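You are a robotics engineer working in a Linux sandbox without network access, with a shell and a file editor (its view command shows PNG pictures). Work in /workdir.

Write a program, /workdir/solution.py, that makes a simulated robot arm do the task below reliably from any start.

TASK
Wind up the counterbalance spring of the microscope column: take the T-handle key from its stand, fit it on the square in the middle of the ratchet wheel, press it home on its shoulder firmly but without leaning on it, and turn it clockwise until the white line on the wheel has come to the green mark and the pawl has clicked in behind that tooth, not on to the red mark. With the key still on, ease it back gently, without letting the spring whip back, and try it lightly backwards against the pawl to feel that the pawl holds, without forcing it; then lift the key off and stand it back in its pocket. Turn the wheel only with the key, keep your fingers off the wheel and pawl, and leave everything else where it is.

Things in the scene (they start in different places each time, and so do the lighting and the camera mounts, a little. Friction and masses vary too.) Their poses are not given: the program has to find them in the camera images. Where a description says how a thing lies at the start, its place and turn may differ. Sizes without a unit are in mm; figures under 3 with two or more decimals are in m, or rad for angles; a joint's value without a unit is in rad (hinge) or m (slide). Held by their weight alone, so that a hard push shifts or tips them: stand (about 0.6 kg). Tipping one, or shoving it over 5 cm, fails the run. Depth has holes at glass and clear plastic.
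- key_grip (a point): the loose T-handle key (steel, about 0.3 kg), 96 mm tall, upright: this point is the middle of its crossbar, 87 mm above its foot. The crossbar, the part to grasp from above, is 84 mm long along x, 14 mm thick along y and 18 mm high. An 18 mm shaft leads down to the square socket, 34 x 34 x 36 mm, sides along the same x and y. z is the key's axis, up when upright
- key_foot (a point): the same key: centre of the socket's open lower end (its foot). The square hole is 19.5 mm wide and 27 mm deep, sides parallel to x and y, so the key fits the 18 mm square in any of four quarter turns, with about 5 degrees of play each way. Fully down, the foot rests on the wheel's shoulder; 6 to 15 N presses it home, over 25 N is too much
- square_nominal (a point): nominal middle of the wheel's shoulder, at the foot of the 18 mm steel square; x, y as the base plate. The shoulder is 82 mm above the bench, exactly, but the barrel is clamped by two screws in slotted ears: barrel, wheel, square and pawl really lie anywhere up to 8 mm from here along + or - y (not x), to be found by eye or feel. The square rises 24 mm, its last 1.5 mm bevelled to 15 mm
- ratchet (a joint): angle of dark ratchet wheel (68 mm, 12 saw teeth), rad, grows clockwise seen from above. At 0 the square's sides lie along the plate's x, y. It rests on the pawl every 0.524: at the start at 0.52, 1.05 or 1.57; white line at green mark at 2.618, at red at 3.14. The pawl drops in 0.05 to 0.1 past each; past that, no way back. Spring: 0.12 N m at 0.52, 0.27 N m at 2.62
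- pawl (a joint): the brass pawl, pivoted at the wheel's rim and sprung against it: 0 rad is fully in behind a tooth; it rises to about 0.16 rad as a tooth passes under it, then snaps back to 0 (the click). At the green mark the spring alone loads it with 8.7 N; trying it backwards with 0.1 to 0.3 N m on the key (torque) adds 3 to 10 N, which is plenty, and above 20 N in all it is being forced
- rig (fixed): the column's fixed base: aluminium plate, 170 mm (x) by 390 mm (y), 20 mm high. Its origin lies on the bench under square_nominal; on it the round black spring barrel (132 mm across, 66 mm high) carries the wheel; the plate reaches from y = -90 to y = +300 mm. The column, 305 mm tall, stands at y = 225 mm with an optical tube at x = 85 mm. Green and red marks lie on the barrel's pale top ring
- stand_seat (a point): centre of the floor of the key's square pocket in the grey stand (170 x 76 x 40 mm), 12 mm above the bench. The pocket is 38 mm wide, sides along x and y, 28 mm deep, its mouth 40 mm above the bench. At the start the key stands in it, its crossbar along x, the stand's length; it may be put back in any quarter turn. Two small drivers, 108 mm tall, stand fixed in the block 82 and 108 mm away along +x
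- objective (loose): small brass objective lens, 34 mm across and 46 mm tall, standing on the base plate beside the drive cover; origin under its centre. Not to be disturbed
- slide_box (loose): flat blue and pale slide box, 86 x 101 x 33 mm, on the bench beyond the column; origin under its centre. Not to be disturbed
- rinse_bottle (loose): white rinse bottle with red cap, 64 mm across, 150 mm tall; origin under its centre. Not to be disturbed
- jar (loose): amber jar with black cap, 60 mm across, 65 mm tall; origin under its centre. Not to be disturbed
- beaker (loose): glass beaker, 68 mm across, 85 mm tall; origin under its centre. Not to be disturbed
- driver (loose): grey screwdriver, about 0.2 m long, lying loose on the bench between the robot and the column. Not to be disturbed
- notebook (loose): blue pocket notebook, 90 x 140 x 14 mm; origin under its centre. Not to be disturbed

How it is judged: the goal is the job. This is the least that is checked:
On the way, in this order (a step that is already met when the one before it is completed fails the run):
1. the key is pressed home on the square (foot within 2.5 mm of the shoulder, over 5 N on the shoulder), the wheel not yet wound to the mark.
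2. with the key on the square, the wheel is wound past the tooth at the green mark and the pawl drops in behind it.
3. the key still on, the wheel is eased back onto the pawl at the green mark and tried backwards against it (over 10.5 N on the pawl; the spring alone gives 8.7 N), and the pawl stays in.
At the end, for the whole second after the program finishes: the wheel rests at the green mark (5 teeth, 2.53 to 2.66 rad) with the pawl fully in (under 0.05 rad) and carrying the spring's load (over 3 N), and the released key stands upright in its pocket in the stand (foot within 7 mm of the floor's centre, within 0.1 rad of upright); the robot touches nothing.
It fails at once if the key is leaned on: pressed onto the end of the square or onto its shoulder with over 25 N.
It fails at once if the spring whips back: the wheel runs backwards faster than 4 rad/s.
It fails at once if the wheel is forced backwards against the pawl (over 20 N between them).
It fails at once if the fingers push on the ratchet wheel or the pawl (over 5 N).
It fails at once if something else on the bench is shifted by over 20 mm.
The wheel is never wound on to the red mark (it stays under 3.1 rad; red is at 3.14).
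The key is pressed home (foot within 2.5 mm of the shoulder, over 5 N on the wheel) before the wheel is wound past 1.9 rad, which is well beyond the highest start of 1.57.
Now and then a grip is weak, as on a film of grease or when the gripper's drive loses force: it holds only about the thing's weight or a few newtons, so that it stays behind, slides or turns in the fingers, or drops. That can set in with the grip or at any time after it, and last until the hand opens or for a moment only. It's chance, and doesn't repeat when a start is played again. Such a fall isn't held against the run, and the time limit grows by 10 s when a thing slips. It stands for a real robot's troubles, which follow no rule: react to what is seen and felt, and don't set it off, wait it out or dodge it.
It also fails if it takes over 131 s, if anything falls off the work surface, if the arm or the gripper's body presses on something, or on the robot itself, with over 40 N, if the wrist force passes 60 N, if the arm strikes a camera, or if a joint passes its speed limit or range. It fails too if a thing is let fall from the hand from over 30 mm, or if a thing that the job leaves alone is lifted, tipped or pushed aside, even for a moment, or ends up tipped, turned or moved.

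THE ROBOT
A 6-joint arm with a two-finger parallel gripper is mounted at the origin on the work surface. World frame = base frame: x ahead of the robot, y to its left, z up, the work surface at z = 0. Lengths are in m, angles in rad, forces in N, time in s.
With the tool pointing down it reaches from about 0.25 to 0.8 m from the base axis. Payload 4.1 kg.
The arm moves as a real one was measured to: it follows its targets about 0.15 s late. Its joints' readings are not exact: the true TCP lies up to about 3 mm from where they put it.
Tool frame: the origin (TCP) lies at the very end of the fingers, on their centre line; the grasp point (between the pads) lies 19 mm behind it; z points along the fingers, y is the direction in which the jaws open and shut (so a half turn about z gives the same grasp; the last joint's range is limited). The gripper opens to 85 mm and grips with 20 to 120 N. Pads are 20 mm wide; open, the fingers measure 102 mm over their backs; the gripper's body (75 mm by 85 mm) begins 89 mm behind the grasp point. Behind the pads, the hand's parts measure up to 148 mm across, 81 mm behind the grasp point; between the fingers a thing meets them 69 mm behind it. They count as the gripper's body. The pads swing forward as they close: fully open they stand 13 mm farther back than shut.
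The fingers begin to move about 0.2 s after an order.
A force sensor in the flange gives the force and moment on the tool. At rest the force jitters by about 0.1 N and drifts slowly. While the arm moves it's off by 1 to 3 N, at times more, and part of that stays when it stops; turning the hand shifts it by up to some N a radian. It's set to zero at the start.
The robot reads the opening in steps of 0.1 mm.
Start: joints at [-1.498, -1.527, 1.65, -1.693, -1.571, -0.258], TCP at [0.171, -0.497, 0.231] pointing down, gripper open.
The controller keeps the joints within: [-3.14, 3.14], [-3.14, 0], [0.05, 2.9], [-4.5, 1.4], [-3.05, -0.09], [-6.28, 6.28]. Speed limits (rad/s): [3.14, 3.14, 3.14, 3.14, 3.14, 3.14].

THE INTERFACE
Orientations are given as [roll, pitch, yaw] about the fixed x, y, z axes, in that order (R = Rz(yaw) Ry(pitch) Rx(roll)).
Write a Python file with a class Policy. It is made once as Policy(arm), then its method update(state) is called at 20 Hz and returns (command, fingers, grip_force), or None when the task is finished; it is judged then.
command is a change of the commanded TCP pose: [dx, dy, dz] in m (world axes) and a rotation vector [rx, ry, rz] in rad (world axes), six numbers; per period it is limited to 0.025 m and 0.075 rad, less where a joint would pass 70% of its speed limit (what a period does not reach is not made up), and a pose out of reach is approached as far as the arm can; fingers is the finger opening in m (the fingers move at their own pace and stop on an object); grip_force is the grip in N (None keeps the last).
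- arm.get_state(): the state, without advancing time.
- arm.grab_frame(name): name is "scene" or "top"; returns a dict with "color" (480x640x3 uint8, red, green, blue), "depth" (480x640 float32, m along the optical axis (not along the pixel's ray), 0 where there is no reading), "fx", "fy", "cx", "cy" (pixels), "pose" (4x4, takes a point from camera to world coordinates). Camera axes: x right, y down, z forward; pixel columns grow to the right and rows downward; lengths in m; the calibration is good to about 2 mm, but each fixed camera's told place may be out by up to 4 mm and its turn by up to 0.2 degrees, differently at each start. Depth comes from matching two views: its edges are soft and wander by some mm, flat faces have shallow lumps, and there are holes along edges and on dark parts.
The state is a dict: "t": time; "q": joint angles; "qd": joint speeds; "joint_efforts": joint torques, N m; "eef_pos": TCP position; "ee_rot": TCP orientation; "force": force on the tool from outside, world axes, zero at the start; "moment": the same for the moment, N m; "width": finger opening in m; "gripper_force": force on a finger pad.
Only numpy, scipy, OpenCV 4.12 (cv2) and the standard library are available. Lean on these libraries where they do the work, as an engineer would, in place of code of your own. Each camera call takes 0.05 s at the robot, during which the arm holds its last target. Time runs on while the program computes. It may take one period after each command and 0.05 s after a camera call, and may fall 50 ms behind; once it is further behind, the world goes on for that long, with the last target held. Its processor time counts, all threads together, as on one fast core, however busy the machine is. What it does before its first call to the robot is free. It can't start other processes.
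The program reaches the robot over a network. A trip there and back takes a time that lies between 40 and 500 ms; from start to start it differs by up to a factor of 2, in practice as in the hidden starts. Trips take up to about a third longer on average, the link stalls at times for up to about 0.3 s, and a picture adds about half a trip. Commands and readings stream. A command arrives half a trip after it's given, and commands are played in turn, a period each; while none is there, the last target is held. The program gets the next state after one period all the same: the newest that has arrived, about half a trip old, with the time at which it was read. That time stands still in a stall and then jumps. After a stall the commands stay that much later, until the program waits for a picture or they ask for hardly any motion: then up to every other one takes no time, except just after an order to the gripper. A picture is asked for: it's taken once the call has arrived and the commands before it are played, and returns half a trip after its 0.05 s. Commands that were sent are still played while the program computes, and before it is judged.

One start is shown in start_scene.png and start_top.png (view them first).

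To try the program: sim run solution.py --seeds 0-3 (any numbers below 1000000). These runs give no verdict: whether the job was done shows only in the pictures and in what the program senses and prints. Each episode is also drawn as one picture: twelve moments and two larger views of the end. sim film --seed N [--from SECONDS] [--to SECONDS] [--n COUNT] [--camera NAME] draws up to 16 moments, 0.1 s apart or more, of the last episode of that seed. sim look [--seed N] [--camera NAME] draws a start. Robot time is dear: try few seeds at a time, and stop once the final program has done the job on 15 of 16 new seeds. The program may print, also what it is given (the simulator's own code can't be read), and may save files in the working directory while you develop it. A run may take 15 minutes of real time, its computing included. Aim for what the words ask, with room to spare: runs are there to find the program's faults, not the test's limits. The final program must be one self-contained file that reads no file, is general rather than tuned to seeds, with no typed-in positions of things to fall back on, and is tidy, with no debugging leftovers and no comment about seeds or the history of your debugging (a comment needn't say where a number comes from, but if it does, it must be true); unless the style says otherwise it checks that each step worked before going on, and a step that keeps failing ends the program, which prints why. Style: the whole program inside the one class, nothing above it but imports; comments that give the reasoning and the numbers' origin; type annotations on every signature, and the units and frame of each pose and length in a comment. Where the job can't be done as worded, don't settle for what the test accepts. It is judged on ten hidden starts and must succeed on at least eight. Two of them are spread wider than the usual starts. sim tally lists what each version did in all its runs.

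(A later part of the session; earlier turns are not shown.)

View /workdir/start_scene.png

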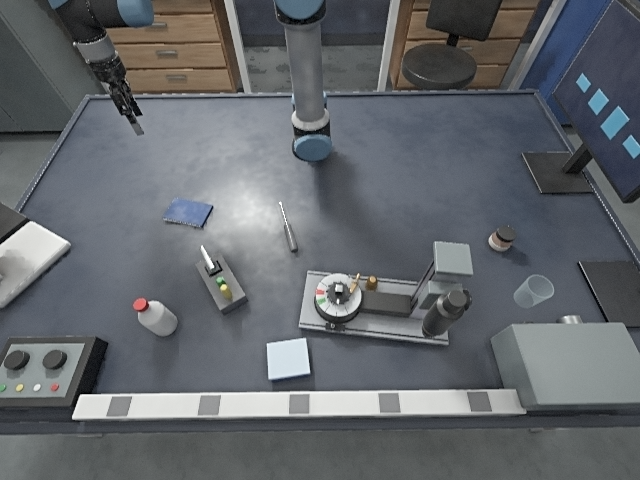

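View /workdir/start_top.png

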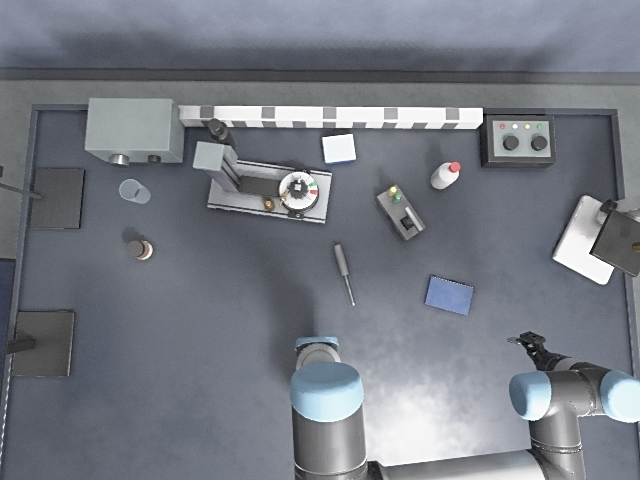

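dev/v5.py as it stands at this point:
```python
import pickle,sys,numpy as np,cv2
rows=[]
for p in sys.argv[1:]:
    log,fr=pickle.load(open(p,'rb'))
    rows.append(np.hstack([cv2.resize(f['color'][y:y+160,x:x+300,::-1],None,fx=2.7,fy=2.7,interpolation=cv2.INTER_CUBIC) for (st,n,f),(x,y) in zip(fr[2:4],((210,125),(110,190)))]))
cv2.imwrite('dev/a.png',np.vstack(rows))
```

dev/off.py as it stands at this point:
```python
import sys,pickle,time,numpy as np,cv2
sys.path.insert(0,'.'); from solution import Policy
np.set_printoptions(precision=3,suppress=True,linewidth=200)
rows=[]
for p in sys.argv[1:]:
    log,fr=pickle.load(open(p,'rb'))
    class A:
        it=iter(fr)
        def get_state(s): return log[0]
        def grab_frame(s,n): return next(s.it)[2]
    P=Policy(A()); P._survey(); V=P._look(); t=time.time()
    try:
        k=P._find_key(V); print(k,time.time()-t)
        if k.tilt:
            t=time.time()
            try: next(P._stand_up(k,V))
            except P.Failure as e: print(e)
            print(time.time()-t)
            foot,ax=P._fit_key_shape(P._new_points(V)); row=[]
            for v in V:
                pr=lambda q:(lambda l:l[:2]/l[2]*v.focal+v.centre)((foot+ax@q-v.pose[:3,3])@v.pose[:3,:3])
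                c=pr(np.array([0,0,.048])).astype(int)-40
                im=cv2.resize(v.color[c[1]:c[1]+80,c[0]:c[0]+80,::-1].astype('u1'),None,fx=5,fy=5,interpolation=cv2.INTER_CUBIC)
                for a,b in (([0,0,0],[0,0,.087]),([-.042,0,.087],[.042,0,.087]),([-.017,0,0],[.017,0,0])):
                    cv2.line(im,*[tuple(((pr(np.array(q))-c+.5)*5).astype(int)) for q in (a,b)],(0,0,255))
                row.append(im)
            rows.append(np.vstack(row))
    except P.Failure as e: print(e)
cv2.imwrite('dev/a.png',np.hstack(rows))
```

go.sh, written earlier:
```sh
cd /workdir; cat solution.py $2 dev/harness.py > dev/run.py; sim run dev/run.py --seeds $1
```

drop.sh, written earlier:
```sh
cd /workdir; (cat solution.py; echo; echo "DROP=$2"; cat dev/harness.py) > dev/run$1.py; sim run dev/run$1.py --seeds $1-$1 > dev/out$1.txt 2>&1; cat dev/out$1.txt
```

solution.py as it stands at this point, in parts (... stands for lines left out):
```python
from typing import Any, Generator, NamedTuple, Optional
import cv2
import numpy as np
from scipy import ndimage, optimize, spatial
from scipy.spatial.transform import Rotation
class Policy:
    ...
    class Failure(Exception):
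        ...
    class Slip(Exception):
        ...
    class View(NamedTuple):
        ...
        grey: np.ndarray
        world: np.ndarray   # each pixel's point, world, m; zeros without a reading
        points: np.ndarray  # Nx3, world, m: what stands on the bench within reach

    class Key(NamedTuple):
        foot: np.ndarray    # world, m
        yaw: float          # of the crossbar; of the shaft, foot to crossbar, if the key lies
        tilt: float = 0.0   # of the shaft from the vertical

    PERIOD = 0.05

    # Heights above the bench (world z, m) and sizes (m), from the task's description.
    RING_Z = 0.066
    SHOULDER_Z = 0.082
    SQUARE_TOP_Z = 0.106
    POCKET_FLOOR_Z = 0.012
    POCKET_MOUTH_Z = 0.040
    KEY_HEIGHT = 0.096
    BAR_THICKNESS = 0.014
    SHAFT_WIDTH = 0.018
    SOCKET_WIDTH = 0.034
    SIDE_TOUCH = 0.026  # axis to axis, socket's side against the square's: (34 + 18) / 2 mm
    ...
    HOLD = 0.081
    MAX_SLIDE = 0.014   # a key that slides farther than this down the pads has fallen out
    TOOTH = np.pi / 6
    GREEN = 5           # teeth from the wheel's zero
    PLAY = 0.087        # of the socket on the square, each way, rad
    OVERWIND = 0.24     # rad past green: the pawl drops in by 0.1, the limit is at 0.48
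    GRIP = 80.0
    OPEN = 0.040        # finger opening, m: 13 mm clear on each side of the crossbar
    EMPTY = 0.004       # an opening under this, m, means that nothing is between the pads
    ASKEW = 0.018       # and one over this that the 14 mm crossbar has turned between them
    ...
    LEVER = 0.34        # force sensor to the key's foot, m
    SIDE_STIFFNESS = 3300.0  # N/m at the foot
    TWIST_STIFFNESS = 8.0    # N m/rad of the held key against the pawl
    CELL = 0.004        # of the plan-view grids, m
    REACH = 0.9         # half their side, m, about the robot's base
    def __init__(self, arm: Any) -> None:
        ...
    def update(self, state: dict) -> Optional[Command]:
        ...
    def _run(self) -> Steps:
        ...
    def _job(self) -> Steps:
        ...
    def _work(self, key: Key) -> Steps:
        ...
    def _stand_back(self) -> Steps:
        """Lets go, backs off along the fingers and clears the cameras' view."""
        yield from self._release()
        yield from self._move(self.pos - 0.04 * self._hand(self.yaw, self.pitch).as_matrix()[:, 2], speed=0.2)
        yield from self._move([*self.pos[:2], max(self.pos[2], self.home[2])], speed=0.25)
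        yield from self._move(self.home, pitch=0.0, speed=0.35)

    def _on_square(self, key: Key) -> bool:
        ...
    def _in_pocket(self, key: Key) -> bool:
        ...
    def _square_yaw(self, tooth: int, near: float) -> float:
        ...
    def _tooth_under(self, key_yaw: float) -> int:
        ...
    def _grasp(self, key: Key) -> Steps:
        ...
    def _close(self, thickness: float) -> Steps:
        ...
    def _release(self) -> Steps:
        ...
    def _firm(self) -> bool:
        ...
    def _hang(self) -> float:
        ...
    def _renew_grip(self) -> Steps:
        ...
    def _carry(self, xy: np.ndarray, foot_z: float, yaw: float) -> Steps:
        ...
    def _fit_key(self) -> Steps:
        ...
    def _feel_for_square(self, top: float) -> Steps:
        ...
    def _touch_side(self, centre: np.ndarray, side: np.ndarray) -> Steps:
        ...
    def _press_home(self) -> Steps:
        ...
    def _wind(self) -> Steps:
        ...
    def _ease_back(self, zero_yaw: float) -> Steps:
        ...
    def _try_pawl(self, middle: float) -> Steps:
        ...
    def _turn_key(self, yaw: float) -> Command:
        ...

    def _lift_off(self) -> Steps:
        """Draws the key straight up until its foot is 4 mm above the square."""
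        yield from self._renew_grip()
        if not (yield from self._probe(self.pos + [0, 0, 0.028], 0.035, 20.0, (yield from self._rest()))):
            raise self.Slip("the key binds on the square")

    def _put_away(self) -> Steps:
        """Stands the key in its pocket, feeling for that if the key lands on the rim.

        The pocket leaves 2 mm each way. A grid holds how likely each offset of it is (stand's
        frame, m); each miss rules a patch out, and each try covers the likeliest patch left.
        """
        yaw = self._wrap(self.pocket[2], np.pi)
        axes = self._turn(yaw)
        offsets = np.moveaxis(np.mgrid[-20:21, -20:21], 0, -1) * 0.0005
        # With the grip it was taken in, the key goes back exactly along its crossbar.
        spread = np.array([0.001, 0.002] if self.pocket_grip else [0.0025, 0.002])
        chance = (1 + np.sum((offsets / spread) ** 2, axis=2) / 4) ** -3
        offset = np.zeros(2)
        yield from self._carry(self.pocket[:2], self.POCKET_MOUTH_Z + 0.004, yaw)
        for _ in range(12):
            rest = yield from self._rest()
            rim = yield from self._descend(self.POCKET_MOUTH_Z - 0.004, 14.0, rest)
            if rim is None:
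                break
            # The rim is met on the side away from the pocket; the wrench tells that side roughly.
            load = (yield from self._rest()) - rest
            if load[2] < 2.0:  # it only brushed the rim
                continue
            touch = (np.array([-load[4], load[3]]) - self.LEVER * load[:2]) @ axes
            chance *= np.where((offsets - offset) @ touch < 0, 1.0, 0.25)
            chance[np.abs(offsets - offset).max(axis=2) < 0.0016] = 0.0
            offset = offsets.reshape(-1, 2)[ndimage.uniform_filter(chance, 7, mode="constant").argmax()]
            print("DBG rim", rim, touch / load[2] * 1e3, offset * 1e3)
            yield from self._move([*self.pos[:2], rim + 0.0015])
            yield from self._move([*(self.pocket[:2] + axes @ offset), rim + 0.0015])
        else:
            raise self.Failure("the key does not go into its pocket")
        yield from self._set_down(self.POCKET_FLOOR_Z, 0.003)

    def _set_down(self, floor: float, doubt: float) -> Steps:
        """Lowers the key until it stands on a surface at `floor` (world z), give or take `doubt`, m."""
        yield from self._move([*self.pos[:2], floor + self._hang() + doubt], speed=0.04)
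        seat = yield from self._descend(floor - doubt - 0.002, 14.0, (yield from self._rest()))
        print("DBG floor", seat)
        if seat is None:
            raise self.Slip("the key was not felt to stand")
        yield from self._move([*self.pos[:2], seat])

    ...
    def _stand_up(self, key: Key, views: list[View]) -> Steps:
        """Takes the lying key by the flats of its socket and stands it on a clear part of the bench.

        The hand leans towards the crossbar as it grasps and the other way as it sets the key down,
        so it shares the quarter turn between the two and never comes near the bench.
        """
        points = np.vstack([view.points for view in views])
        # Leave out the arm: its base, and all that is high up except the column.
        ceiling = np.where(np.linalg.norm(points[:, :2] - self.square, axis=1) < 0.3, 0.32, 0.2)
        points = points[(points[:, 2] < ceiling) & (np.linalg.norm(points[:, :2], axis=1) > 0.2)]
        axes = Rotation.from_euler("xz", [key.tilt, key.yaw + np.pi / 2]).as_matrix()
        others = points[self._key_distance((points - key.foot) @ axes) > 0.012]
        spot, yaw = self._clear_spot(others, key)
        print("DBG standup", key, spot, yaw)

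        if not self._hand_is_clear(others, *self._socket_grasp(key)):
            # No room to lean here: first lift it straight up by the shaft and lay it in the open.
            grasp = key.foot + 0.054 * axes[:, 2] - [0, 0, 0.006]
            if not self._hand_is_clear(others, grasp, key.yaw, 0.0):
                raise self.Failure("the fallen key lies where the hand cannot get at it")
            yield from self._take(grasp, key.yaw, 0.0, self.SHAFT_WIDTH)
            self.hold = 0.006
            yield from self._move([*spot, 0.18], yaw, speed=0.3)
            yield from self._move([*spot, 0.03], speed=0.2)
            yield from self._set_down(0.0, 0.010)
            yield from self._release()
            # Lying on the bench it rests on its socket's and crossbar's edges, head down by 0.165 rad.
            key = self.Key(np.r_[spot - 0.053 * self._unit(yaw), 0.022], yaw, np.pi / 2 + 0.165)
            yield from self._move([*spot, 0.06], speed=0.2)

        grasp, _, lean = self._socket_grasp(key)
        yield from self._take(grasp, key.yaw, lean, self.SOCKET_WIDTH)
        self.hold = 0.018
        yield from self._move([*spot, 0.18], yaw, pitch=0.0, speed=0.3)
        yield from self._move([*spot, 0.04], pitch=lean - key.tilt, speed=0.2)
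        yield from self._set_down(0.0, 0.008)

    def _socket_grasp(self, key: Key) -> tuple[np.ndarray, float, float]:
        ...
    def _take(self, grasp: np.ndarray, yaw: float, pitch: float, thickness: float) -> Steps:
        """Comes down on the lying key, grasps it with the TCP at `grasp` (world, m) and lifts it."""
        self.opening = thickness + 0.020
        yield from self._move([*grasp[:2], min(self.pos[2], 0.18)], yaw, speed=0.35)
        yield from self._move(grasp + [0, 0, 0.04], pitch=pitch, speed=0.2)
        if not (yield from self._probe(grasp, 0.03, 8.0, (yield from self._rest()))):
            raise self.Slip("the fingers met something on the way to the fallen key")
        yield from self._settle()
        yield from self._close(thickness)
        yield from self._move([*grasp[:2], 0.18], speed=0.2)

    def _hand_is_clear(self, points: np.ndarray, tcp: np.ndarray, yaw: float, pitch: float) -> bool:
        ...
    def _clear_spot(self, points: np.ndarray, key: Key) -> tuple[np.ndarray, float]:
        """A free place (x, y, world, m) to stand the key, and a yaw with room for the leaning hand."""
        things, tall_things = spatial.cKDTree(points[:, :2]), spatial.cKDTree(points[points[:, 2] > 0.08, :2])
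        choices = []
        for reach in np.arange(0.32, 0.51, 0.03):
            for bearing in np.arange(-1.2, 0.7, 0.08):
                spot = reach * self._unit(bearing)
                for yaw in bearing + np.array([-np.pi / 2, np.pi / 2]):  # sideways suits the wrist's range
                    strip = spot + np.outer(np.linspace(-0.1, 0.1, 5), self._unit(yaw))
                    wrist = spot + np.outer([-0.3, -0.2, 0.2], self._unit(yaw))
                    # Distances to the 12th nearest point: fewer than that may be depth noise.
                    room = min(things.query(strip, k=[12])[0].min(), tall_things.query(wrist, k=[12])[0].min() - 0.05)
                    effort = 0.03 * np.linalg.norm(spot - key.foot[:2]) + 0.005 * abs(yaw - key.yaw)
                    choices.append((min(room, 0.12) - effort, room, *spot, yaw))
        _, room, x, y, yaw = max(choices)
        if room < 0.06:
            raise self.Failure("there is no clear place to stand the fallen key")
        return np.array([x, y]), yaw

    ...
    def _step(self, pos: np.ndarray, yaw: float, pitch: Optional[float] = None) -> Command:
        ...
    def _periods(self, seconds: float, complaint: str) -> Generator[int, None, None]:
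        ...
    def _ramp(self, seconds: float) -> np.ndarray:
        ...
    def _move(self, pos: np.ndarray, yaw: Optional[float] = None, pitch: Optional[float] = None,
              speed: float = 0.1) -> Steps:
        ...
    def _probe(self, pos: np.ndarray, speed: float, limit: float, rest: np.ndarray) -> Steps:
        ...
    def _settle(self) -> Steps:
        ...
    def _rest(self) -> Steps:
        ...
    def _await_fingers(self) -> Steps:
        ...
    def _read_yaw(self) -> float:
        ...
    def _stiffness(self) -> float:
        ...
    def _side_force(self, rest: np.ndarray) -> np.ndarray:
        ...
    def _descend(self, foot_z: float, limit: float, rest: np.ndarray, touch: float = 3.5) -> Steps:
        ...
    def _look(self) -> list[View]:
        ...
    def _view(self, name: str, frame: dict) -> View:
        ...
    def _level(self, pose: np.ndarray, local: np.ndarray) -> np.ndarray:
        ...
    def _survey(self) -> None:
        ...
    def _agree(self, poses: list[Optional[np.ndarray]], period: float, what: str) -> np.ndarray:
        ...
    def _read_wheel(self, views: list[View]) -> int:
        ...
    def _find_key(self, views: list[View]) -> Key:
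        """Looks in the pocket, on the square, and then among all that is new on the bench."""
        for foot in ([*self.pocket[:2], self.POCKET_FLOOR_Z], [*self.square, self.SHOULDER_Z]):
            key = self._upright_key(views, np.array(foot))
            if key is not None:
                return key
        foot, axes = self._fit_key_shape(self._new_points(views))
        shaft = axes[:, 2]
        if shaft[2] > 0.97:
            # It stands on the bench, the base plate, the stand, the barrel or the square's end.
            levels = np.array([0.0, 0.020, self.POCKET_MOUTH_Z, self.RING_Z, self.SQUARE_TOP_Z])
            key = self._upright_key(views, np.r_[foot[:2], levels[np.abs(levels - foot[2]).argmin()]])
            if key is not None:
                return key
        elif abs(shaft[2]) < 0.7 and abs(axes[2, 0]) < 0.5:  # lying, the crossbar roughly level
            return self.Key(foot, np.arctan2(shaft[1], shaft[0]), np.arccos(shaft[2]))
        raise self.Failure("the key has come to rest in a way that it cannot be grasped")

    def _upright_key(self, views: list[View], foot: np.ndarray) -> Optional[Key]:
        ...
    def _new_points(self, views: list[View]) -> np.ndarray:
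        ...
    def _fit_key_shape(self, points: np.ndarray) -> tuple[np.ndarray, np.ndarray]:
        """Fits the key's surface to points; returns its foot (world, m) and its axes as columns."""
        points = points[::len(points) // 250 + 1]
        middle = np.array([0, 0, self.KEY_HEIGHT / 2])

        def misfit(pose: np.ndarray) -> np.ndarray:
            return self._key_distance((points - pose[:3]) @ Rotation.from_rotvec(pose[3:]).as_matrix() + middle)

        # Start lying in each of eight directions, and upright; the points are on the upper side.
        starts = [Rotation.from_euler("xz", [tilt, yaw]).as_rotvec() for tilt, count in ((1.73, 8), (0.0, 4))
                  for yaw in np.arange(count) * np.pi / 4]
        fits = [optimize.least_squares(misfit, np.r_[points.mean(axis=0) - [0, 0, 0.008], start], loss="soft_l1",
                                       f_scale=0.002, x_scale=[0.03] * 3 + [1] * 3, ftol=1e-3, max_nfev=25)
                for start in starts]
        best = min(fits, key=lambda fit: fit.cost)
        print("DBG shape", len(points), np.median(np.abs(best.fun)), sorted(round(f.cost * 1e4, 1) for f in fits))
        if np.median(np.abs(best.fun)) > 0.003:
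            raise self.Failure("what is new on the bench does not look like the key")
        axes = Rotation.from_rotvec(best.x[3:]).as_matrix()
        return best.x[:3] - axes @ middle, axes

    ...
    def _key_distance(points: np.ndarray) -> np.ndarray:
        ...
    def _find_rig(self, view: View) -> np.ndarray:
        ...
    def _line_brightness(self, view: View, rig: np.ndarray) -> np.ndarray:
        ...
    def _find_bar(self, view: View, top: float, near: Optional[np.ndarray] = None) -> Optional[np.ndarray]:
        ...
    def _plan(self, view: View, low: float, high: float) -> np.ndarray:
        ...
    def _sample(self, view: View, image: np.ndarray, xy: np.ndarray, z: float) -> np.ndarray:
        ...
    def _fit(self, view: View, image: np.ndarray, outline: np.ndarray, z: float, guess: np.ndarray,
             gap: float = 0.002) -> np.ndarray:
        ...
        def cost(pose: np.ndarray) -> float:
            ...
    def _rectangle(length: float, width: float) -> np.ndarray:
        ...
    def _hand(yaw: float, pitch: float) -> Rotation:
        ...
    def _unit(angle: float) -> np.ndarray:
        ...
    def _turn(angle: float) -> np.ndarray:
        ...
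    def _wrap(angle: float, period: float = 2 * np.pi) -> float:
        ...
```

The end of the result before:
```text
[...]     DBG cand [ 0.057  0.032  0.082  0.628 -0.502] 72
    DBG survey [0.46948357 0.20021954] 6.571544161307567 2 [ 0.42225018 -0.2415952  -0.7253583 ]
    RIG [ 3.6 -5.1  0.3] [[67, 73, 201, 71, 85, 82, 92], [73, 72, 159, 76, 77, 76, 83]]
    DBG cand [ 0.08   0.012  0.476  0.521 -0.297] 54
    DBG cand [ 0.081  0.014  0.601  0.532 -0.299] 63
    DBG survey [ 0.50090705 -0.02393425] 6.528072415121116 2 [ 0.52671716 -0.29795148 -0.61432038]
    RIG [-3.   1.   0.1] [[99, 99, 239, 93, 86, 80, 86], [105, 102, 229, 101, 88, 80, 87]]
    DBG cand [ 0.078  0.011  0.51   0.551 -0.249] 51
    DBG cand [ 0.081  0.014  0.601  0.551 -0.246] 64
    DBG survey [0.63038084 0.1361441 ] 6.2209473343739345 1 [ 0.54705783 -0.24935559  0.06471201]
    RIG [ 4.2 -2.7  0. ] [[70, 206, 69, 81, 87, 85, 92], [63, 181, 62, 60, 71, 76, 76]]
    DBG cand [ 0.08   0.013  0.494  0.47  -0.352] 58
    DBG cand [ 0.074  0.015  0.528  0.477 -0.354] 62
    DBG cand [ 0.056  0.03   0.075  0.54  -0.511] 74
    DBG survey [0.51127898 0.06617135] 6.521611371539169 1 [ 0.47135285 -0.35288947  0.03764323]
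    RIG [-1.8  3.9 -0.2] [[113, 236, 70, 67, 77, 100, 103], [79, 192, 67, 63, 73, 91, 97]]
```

```bash
cd /workdir; sed -i '/DBG cand/d' solution.py
cat > dev/err.py <<'E'

B0=Policy
class Policy(B0):
    def _fit_key(s):
        s.square=s.square+[.004,-.004]; s.pocket=s.pocket+[.003,-.004,0]
        return (yield from B0._fit_key(s))
E
(sh dev/go.sh 20-20 dev/err.py > dev/o1.txt) &
sh dev/drop.sh 18 "('fit_key/carry',lambda s:s.pos[1]>s.square[1]-.09,4,.02)" >/dev/null &
sh dev/drop.sh 21 "('work/wind',lambda s:s.tooth==4,40,.0132)" >/dev/null &
wait
sh dev/drop.sh 22 "('lift_off/probe',lambda s:True,16,.02)" >/dev/null &
sh dev/drop.sh 23 "('put_away/carry',lambda s:s.pos[1]<s.square[1]-.17,4,.02)" >/dev/null &
wait; cat dev/o1.txt dev/out{18,21,22,23}.txt | grep -v -E "shape|survey|printed|1 run" | cut -c1-200
```

```text
seed 20: ran (90.26 s, 0.07 s of it while the program computed)
  peaks (forces smoothed over 0.04 s; joint_speed as a share of its limit): {'wrist_N': 16.62, 'joint_speed': 0.46}
    /workdir/dev/logs/l053_117.pkl
    DBG felt-seen [-5.21193181  4.86062363] 0.1870679936333682
    DBG press 10.103555354448357 0.16351340938305986 0.081
    DBG axis [-3.69506186  5.36774696 -1.65777706 -0.37373014]
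    DBG unloaded -0.08684443500908978
    DBG try 0.19802393847912655 0.13866001674841844
    DBG rim 0.12167637774978987 [-10.56532115   0.80715609] [ 0.5 -3.5]
    DBG rim 0.12170742359526593 [-4.45012721  1.71839021] [2. 1.]
    DBG rim 0.12170691476243743 [ 2.03840868 -5.75861207] [0.5 3.5]
    DBG floor 0.09376958079914738
    Done: the wheel rests at the green mark and the key is back in its pocket.
seed 20 drawn, picture: /workdir/pics/film_66_20.png
seed 18: ran (53.18 s, 0.42 s of it while the program computed)
  peaks (forces smoothed over 0.04 s; joint_speed as a share of its limit): {'wrist_N': 10.89, 'joint_speed': 0.7}
    /workdir/dev/logs/l051_494.pkl
    INJECT 8.5333 [ 0.49709932 -0.02516074  0.21072694]
    9.4 s: the key has left the fingers; looking for the key.
    DBG standup Key(foot=array([ 0.53843177, -0.06741821,  0.02155767]), yaw=np.float64(-2.32122968313973), tilt=np.float64(1.7508606748618138)) [0.28383838 0.14776934] -1.090796326794895
    DBG floor 0.020944193400991084
    Stopped: the arm does not come to rest at its target.
seed 18 drawn, picture: /workdir/pics/film_67_18.png
seed 21: ran (55.33 s, 0.07 s of it while the program computed)
  peaks (forces smoothed over 0.04 s; joint_speed as a share of its limit): {'wrist_N': 11.56, 'joint_speed': 0.41}
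    /workdir/dev/logs/l052_233.pkl
    DBG press 11.017142190963991 0.1633343160347469 0.081
    INJECT 25.8667 [ 0.48333279 -0.04112081  0.16378896]
    DBG axis [ 0.63844666  0.43569816 -1.15804553  0.10577391]
    DBG unloaded -0.08464907997842186
    DBG try 0.18895049244442558 0.14146399704552737
    DBG floor 0.09450773665486681
    Done: the wheel rests at the green mark and the key is back in its pocket.
seed 21 drawn, picture: /workdir/pics/film_68_21.png
seed 22: ran (82.88 s, 0.07 s of it while the program computed)
  peaks (forces smoothed over 0.04 s; joint_speed as a share of its limit): {'wrist_N': 12.87, 'joint_speed': 0.26}
    /workdir/dev/logs/l055_253.pkl
    DBG felt-seen [-0.69590875  2.97531765] 0.18740143015489175
    DBG press 9.979181115866382 0.16414715084709391 0.081
    DBG axis [ 2.63516604  2.64342663 -3.56125942 -0.28432798]
    DBG unloaded -0.08069843181398317
    DBG try 0.21087303964720575 0.13719600057842474
    INJECT 49.8583 [0.66343486 0.02649191 0.16508516]
    51.3 s: the key has left the fingers; looking for the key.
    DBG floor 0.09353469262454275
    Done: the wheel rests at the green mark and the key is back in its pocket.
seed 22 drawn, picture: /workdir/pics/film_70_22.png
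seed 23: ran (43.73 s, 0.23 s of it while the program computed)
  peaks (forces smoothed over 0.04 s; joint_speed as a share of its limit): {'wrist_N': 8.64, 'joint_speed': 0.32}
    /workdir/dev/logs/l054_113.pkl
    DBG press 10.657366949978204 0.16381936675576164 0.081
    DBG axis [ 1.48083152  1.92395375 -2.92740844 -0.24367224]
    DBG unloaded -0.08631982322072407
    DBG try 0.19700574074628988 0.1387119892769888
    INJECT 36.7583 [ 0.5697879  -0.08443185  0.20966881]
    37.6 s: the key has left the fingers; looking for the key.
    Stopped: the key has come to rest in a way that it cannot be grasped.
seed 23 drawn, picture: /workdir/pics/film_69_23.png
```

```bash
cd /workdir; cat dev/out23.txt | grep shape; python3 dev/v5.py dev/logs/l054_* dev/logs/l051_*; python3 - <<'E'
import pickle,glob,numpy as np
np.set_printoptions(precision=2,suppress=True,linewidth=200)
log,_=pickle.load(open(glob.glob('dev/logs/l051_*')[0],'rb'))
for l in log[::6]:
    if l['t']>16 and (abs(l['qd']).max()>1.3 or l['t']>46): print(round(l['t'],1),l['tag'],l['q'],l['qd'],l['cmd']*1e3,(l['eef_pos']-l['cmd'])*1e3,l['ee_rot'],round(l['cyaw'],2))
E
```

View /workdir/dev/a.png

```text
    DBG shape 191 0.0016323028794908608 [np.float64(5.1), np.float64(5.1), np.float64(5.1), np.float64(5.1), np.float64(5.1), np.float64(14.7), np.float64(14.9), np.float64(14.9), np.float64(15.5), np.float64(16.4), np.float64(16.4), np.float64(16.6)]
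16.6 stand_up/take/move [-1.27 -1.66  1.81 -1.72 -1.57 -0.9 ] [ 0.38 -0.14  0.17 -0.04 -0.    1.34] [ 326.18 -314.53  208.87] [-66.28 -77.97   9.54] [-3.14  0.   -0.38] -0.86
16.9 stand_up/take/move [-1.15 -1.69  1.85 -1.73 -1.57 -0.48] [ 0.46 -0.08  0.12 -0.04  0.    1.51] [ 371.99 -260.98  202.3 ] [-71.88 -84.62  10.34] [ 3.14  0.   -0.67] -1.19
17.2 stand_up/take/move [-1.01 -1.7   1.88 -1.75 -1.57 -0.02] [ 0.52  0.01  0.05 -0.06 -0.    1.61] [ 416.44 -209.    195.93] [-72.45 -85.42  10.46] [-3.14  0.   -0.99] -1.51
17.4 stand_up/take/move [-0.86 -1.68  1.88 -1.77 -1.57  0.45] [ 0.52  0.1  -0.03 -0.07 -0.    1.59] [ 456.85 -161.76  190.14] [-68.66 -80.97   9.9 ] [-3.14  0.   -1.31] -1.81
17.7 stand_up/take/move [-0.73 -1.65  1.86 -1.79 -1.57  0.85] [ 0.48  0.15 -0.09 -0.07  0.    1.48] [ 490.51 -122.4   185.32] [-64.92 -76.52   9.37] [-3.14  0.   -1.58] -2.05
40.2 stand_back/move [ 0.6  -1.91  2.21 -1.74 -2.41  1.75] [-0.94 -0.6   0.45 -0.97  0.22 -1.44] [310.06 -79.12 231.17] [ -3.78 171.34  -0.46] [ 3.14 -0.85 -1.09] -1.09
40.5 stand_back/move [ 0.23 -2.1   2.34 -2.02 -2.28  1.25] [-1.69 -0.78  0.42 -0.87  0.76 -2.04] [ 263.66 -181.34  231.17] [ 55.45 187.53  -1.15] [ 3.14 -0.74 -1.09] -1.09
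40.9 stand_back/move [-0.43 -2.35  2.42 -2.14 -1.93  0.57] [-2.19 -0.63  0.06  0.2   1.24 -1.93] [ 207.11 -244.2   231.17] [ 91.78 135.13  -1.69] [ 3.14 -0.6  -1.09] -1.09
41.1 stand_back/move [-1.07 -2.47  2.39 -1.97 -1.59  0.01] [-1.88 -0.12 -0.24  0.76  0.87 -1.65] [ 194.54 -330.9   231.17] [ 56.26 140.11  -1.45] [ 3.13 -0.48 -1.09] -1.09
46.2 work/grasp/move [-0.21 -2.05  2.14 -1.68 -1.57 -0.41] [ 0.87  0.04  0.02 -0.06 -0.01  0.29] [283.24 147.27 190.76] [ 37.52 -76.98   5.68] [ 3.14 -0.02  0.2 ] 0.43
46.5 work/grasp/move [ 0.01 -2.04  2.15 -1.7  -1.57 -0.35] [ 0.47  0.02  0.02 -0.04 -0.    0.08] [278.6  155.86 189.34] [ 22.63 -18.75   2.9 ] [ 3.14 -0.02  0.36] 0.46
46.8 work/grasp/move [ 0.09 -2.04  2.15 -1.7  -1.57 -0.34] [ 0.21  0.01  0.01 -0.02 -0.    0.01] [278.6  155.86 163.92] [10.54  7.04 26.3 ] [ 3.14 -0.02  0.44] 0.46
47.1 work/grasp/move [ 0.12 -2.03  2.17 -1.72 -1.57 -0.34] [ 0.01  0.02  0.14 -0.17  0.    0.  ] [278.6  155.86 120.8 ] [ 6.64 14.55 63.64] [ 3.14 -0.02  0.46] 0.46
47.4 work/grasp/move [ 0.12 -2.02  2.24 -1.81 -1.57 -0.34] [-0.    0.09  0.31 -0.4  -0.    0.  ] [278.6  155.86  86.53] [ 6.68 14.71 66.52] [ 3.14 -0.02  0.46] 0.46
47.7 work/grasp/rest/settle [ 0.12 -1.98  2.34 -1.94 -1.57 -0.34] [-0.    0.15  0.27 -0.42  0.   -0.  ] [278.6  155.86  81.  ] [ 6.64 14.7  28.56] [ 3.14 -0.02  0.46] 0.46
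48.0 work/grasp/rest/settle [ 0.12 -1.95  2.39 -2.03 -1.57 -0.34] [-0.    0.05  0.07 -0.13 -0.   -0.  ] [278.6  155.86  81.  ] [ 6.34 14.65  2.53] [ 3.14 -0.02  0.46] 0.46
48.3 work/grasp/rest/settle [ 0.12 -1.94  2.39 -2.04 -1.57 -0.34] [ 0.  0.  0. -0. -0.  0.] [278.6  155.86  81.  ] [ 6.43 14.66 -0.41] [ 3.14 -0.02  0.46] 0.46
48.6 work/grasp/rest/settle [ 0.12 -1.94  2.39 -2.04 -1.57 -0.34] [ 0.  0.  0. -0.  0. -0.] [278.6  155.86  81.  ] [ 6.43 14.67 -0.46] [ 3.14 -0.02  0.46] 0.46
48.9 work/grasp/rest/settle [ 0.12 -1.94  2.39 -2.04 -1.57 -0.34] [-0. -0.  0.  0. -0. -0.] [278.6  155.86  81.  ] [ 6.43 14.66 -0.47] [ 3.14 -0.02  0.46] 0.46
49.2 work/grasp/rest/settle [ 0.12 -1.94  2.39 -2.04 -1.57 -0.34] [-0.  0. -0. -0.  0. -0.] [278.6  155.86  81.  ] [ 6.43 14.66 -0.45] [ 3.14 -0.02  0.46] 0.46
49.5 work/grasp/rest/settle [ 0.12 -1.94  2.39 -2.04 -1.57 -0.34] [ 0. -0. -0. -0.  0.  0.] [278.6  155.86  81.  ] [ 6.44 14.67 -0.46] [ 3.14 -0.02  0.46] 0.46
49.8 work/grasp/rest/settle [ 0.12 -1.94  2.39 -2.04 -1.57 -0.34] [ 0. -0.  0.  0.  0. -0.] [278.6  155.86  81.  ] [ 6.43 14.67 -0.47] [ 3.14 -0.02  0.46] 0.46
50.1 work/grasp/rest/settle [ 0.12 -1.94  2.39 -2.04 -1.57 -0.34] [ 0.  0. -0.  0. -0.  0.] [278.6  155.86  81.  ] [ 6.43 14.67 -0.46] [ 3.14 -0.02  0.46] 0.46
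50.4 work/grasp/rest/settle [ 0.12 -1.94  2.39 -2.04 -1.57 -0.34] [ 0.  0. -0.  0.  0.  0.] [278.6  155.86  81.  ] [ 6.43 14.66 -0.46] [ 3.14 -0.02  0.46] 0.46
50.7 work/grasp/rest/settle [ 0.12 -1.94  2.39 -2.04 -1.57 -0.34] [-0.  0.  0. -0. -0. -0.] [278.6  155.86  81.  ] [ 6.43 14.66 -0.47] [ 3.14 -0.02  0.46] 0.46
51.0 work/grasp/rest/settle [ 0.12 -1.94  2.39 -2.04 -1.57 -0.34] [-0.  0. -0. -0. -0.  0.] [278.6  155.86  81.  ] [ 6.43 14.66 -0.46] [ 3.14 -0.02  0.46] 0.46
51.3 work/grasp/rest/settle [ 0.12 -1.94  2.39 -2.04 -1.57 -0.34] [-0. -0. -0. -0. -0.  0.] [278.6  155.86  81.  ] [ 6.42 14.67 -0.47] [ 3.14 -0.02  0.46] 0.46
```

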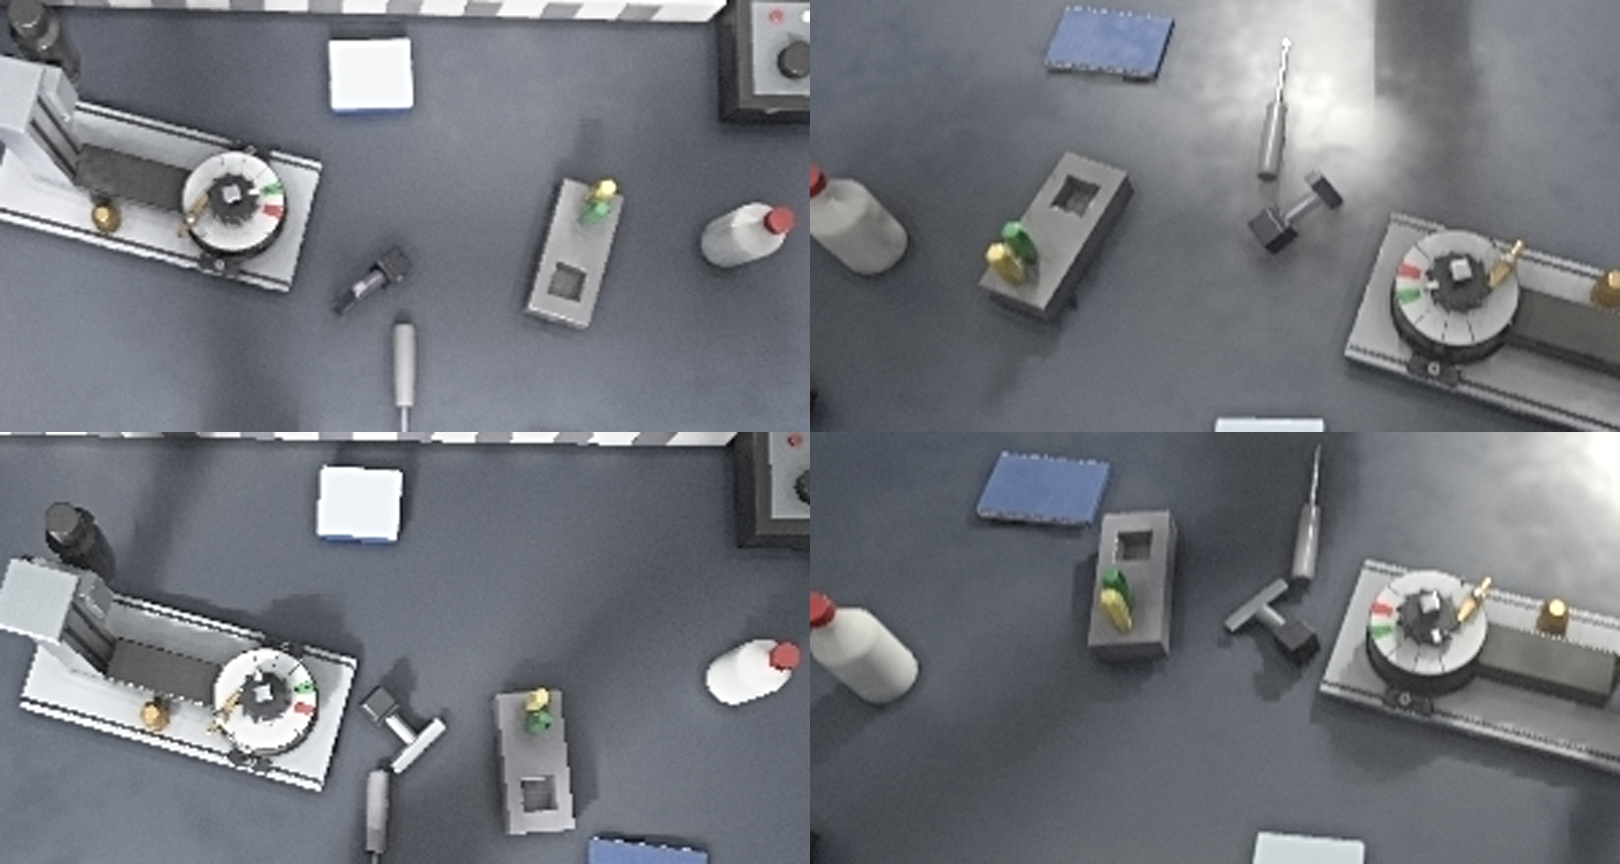

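```bash
cd /workdir; python3 - <<'E'
s=open('solution.py').read()
def rep(a,b):
    global s
    assert s.count(a)==1,(a,s.count(a)); s=s.replace(a,b)
def between(a,b,new):
    global s
    i=s.index(a); j=s.index(b,i); s=s[:i]+new+s[j:]
between("    def _put_away(","    def _set_down(",'''    def _put_away(self) -> Steps:
        """Stands the key in its pocket; if it lands on the rim, tries the places around, likeliest first."""
        yaw = self._wrap(self.pocket[2], np.pi)
        # The pocket leaves 2 mm each way, so a 3 mm grid (stand's frame, m) cannot miss it. In the
        # grip that it was taken with, the key can be out only across its crossbar, where the pads moved it.
        offsets = np.mgrid[-2:3, -2:3].reshape(2, -1).T * 0.003
        weights = [2.2, 1.0] if self.pocket_grip else [1.1, 1.0]
        yield from self._carry(self.pocket[:2], self.POCKET_MOUTH_Z + 0.004, yaw)
        for offset in offsets[np.linalg.norm(offsets * weights, axis=1).argsort()]:
            yield from self._move([*(self.pocket[:2] + self._turn(yaw) @ offset), self.pos[2]])
            rim = yield from self._descend(self.POCKET_MOUTH_Z - 0.004, 14.0, (yield from self._rest()), touch=5.0)
            if rim is None:
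                break
            print("DBG rim", rim, offset * 1e3)
            yield from self._move([*self.pos[:2], rim + 0.0015])
        else:
            raise self.Failure("the key does not go into its pocket")
        yield from self._set_down(self.POCKET_FLOOR_Z, 0.0035)

''')
rep("        tilt: float = 0.0   # of the shaft from the vertical\n","        tilt: float = 0.0   # of the shaft from the vertical\n        on_end: bool = False  # it lies propped on one end of its crossbar, not flat\n")
rep('''        yield from self._move([*self.pos[:2], max(self.pos[2], self.home[2])], speed=0.25)
        yield from self._move(self.home, pitch=0.0, speed=0.35)''','''        yield from self._move([*self.pos[:2], max(self.pos[2], self.home[2])], pitch=0.0, speed=0.25)
        yield from self._move(self.home, speed=0.35)''')
rep("yield from self._move([*grasp[:2], 0.18], speed=0.2)","yield from self._move([*grasp[:2], 0.18], pitch=0.0, speed=0.2)")
rep("yield from self._move([*spot, 0.18], yaw, pitch=0.0, speed=0.3)","yield from self._move([*spot, 0.18], yaw, speed=0.3)")
rep("np.arange(0.32, 0.51, 0.03)","np.arange(0.33, 0.52, 0.03)")
rep('Rotation.from_euler("xz", [key.tilt, key.yaw + np.pi / 2]).as_matrix()','Rotation.from_euler("zxz", [key.on_end * np.pi / 2, key.tilt, key.yaw + np.pi / 2]).as_matrix()')
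between("            self.hold = 0.006\n","            yield from self._move([*spot, 0.06]",'''            # Its lowest point is a corner of the socket or of the crossbar (centre, half sizes; key's frame).
            self.hold = grasp[2] - key.foot[2] - min(
                axes[2, 2] * centre - np.abs(axes[2]) @ half
                for centre, half in ((0.018, [0.017, 0.017, 0.018]), (0.087, [0.042, 0.007, 0.009])))
            yield from self._move([*spot, 0.18], yaw, speed=0.3)
            yield from self._move([*spot, self.hold + 0.02], speed=0.2)
            yield from self._set_down(0.0, 0.008)
            yield from self._release()
            # How the key's sizes make it rest on the bench: its foot's height (m) and its tilt.
            foot_z, tilt = (0.016, 1.26) if key.on_end else (0.022, 1.735)
            key = self.Key(np.r_[spot - 0.054 * np.sin(tilt) * self._unit(yaw), foot_z], yaw, tilt, key.on_end)
''')
rep("yield from self._move([*spot, 0.06], speed=0.2)","yield from self._move([*spot, 0.07], speed=0.2)")
rep('''        elif abs(shaft[2]) < 0.7 and abs(axes[2, 0]) < 0.5:  # lying, the crossbar roughly level
            return self.Key(foot, np.arctan2(shaft[1], shaft[0]), np.arccos(shaft[2]))''','''        elif abs(shaft[2]) < 0.7 and np.abs(axes[2, :2]).min() < 0.5:  # lying, two flats roughly upright
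            on_end = bool(abs(axes[2, 0]) > abs(axes[2, 1]))
            return self.Key(foot, np.arctan2(shaft[1], shaft[0]), np.arccos(shaft[2]), on_end)''')
rep('''        # Start lying in each of eight directions, and upright; the points are on the upper side.
        starts = [Rotation.from_euler("xz", [tilt, yaw]).as_rotvec() for tilt, count in ((1.73, 8), (0.0, 4))
                  for yaw in np.arange(count) * np.pi / 4]''','''        # Start flat, on end and upright, each in six directions; the points are on its upper side.
        starts = [Rotation.from_euler("zxz", [roll, tilt, yaw]).as_rotvec()
                  for roll, tilt in ((0.0, 1.735), (np.pi / 2, 1.26), (0.0, 0.0)) for yaw in np.arange(6) * np.pi / 3]''')
open('solution.py','w').write(s)
E
python3 dev/off.py dev/logs/l054_* dev/logs/l051_* dev/logs/l01[56]_* | grep -E "^Key|hand|cannot"
sh dev/drop.sh 18 "('fit_key/carry',lambda s:s.pos[1]>s.square[1]-.09,4,.02)" >/dev/null &
sh dev/drop.sh 23 "('put_away/carry',lambda s:s.pos[1]<s.square[1]-.17,4,.02)" >/dev/null &
sh dev/drop.sh 16 "('fit_key/carry',lambda s:s.pos[2]>.17,4,.02)" >/dev/null &
wait; cat dev/out{18,23,16}.txt | grep -v -E "shape|survey|printed|1 run" | cut -c1-220
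```

```text
Key(foot=array([ 0.547, -0.12 ,  0.014]), yaw=np.float64(2.237950235899561), tilt=np.float64(1.2764477557591456), on_end=True) 0.16378307342529297
Key(foot=array([ 0.539, -0.068,  0.021]), yaw=np.float64(-2.3261293487018766), tilt=np.float64(1.7498014671068647), on_end=False) 0.16631603240966797
Key(foot=array([ 0.613, -0.099,  0.022]), yaw=np.float64(1.7611022966445833), tilt=np.float64(1.7530642368591016), on_end=False) 0.17420077323913574
Key(foot=array([ 0.428, -0.408,  0.021]), yaw=np.float64(-1.207547667502116), tilt=np.float64(1.7243334075109735), on_end=False) 0.1793820858001709
seed 18: ran (97.7 s, 0.5 s of it while the program computed)
  peaks (forces smoothed over 0.04 s; joint_speed as a share of its limit): {'wrist_N': 11.74, 'joint_speed': 0.52}
    /workdir/dev/logs/l057_937.pkl
    INJECT 8.525 [ 0.49709932 -0.02516074  0.21072694]
    9.4 s: the key has left the fingers; looking for the key.
    DBG standup Key(foot=array([ 0.54053027, -0.05594326,  0.02237922]), yaw=np.float64(-2.2551707257913964), tilt=np.float64(1.743961214407809), on_end=False) [ 0.1892616  -0.27033322] -2.5307963267948965
    DBG floor 0.02131877848421257
    DBG press 10.655370359875585 0.16409909446580584 0.081
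    DBG axis [-0.06823738 -0.7425221  -1.52595246  0.31533528]
    DBG unloaded -0.08289231730366087
    DBG try 0.1878191617078966 0.13228796658537245
    DBG floor 0.0939291420363534
    Done: the wheel rests at the green mark and the key is back in its pocket.
seed 18 drawn, picture: /workdir/pics/film_72_18.png
seed 23: ran (91.57 s, 0.55 s of it while the program computed)
  peaks (forces smoothed over 0.04 s; joint_speed as a share of its limit): {'wrist_N': 12.44, 'joint_speed': 0.51}
    /workdir/dev/logs/l056_701.pkl
    DBG press 10.696093658727907 0.1663193510970084 0.0826375
    DBG axis [ 1.57998897  1.9033088  -2.60925424 -0.11632571]
    DBG unloaded -0.07381584033525401
    DBG try 0.1824379607217997 0.12878400612429752
    INJECT 36.2417 [ 0.56994939 -0.08459886  0.20966881]
    37.1 s: the key has left the fingers; looking for the key.
    DBG standup Key(foot=array([ 0.53658785, -0.15711456,  0.02161472]), yaw=np.float64(-2.3175981087535433), tilt=np.float64(1.716347063610463), on_end=False) [0.37882181 0.09270402] -1.3307963267948952
    DBG floor 0.021795258393831164
    DBG floor 0.09416422416528948
    Done: the wheel rests at the green mark and the key is back in its pocket.
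seed 23 drawn, picture: /workdir/pics/film_71_23.png
seed 16: ran (111.27 s, 0.64 s of it while the program computed)
  peaks (forces smoothed over 0.04 s; joint_speed as a share of its limit): {'wrist_N': 17.58, 'joint_speed': 0.48}
    /workdir/dev/logs/l058_057.pkl
    INJECT 6.65 [ 0.41859696 -0.3629872   0.17357121]
    7.5 s: the key has left the fingers; looking for the key.
    DBG standup Key(foot=array([ 0.43846392, -0.40684256,  0.02152086]), yaw=np.float64(-1.1979968988586258), tilt=np.float64(1.7243409771089657), on_end=False) [0.37020181 0.12268096] -1.2507963267948952
    DBG floor 0.007443878087268905
    DBG floor 0.021966146050349904
    DBG press 10.07625224502345 0.16447368018530142 0.081
    DBG axis [ 0.76327217  0.72692795 -0.18379468  0.20051634]
    DBG unloaded -0.090288648159347
    DBG try 0.2041345526307991 0.13842002920332752
    DBG rim 0.12173469945516378 [0. 0.]
    DBG floor 0.09416490168385384
    Done: the wheel rests at the green mark and the key is back in its pocket.
seed 16 drawn, picture: /workdir/pics/film_73_16.png
```

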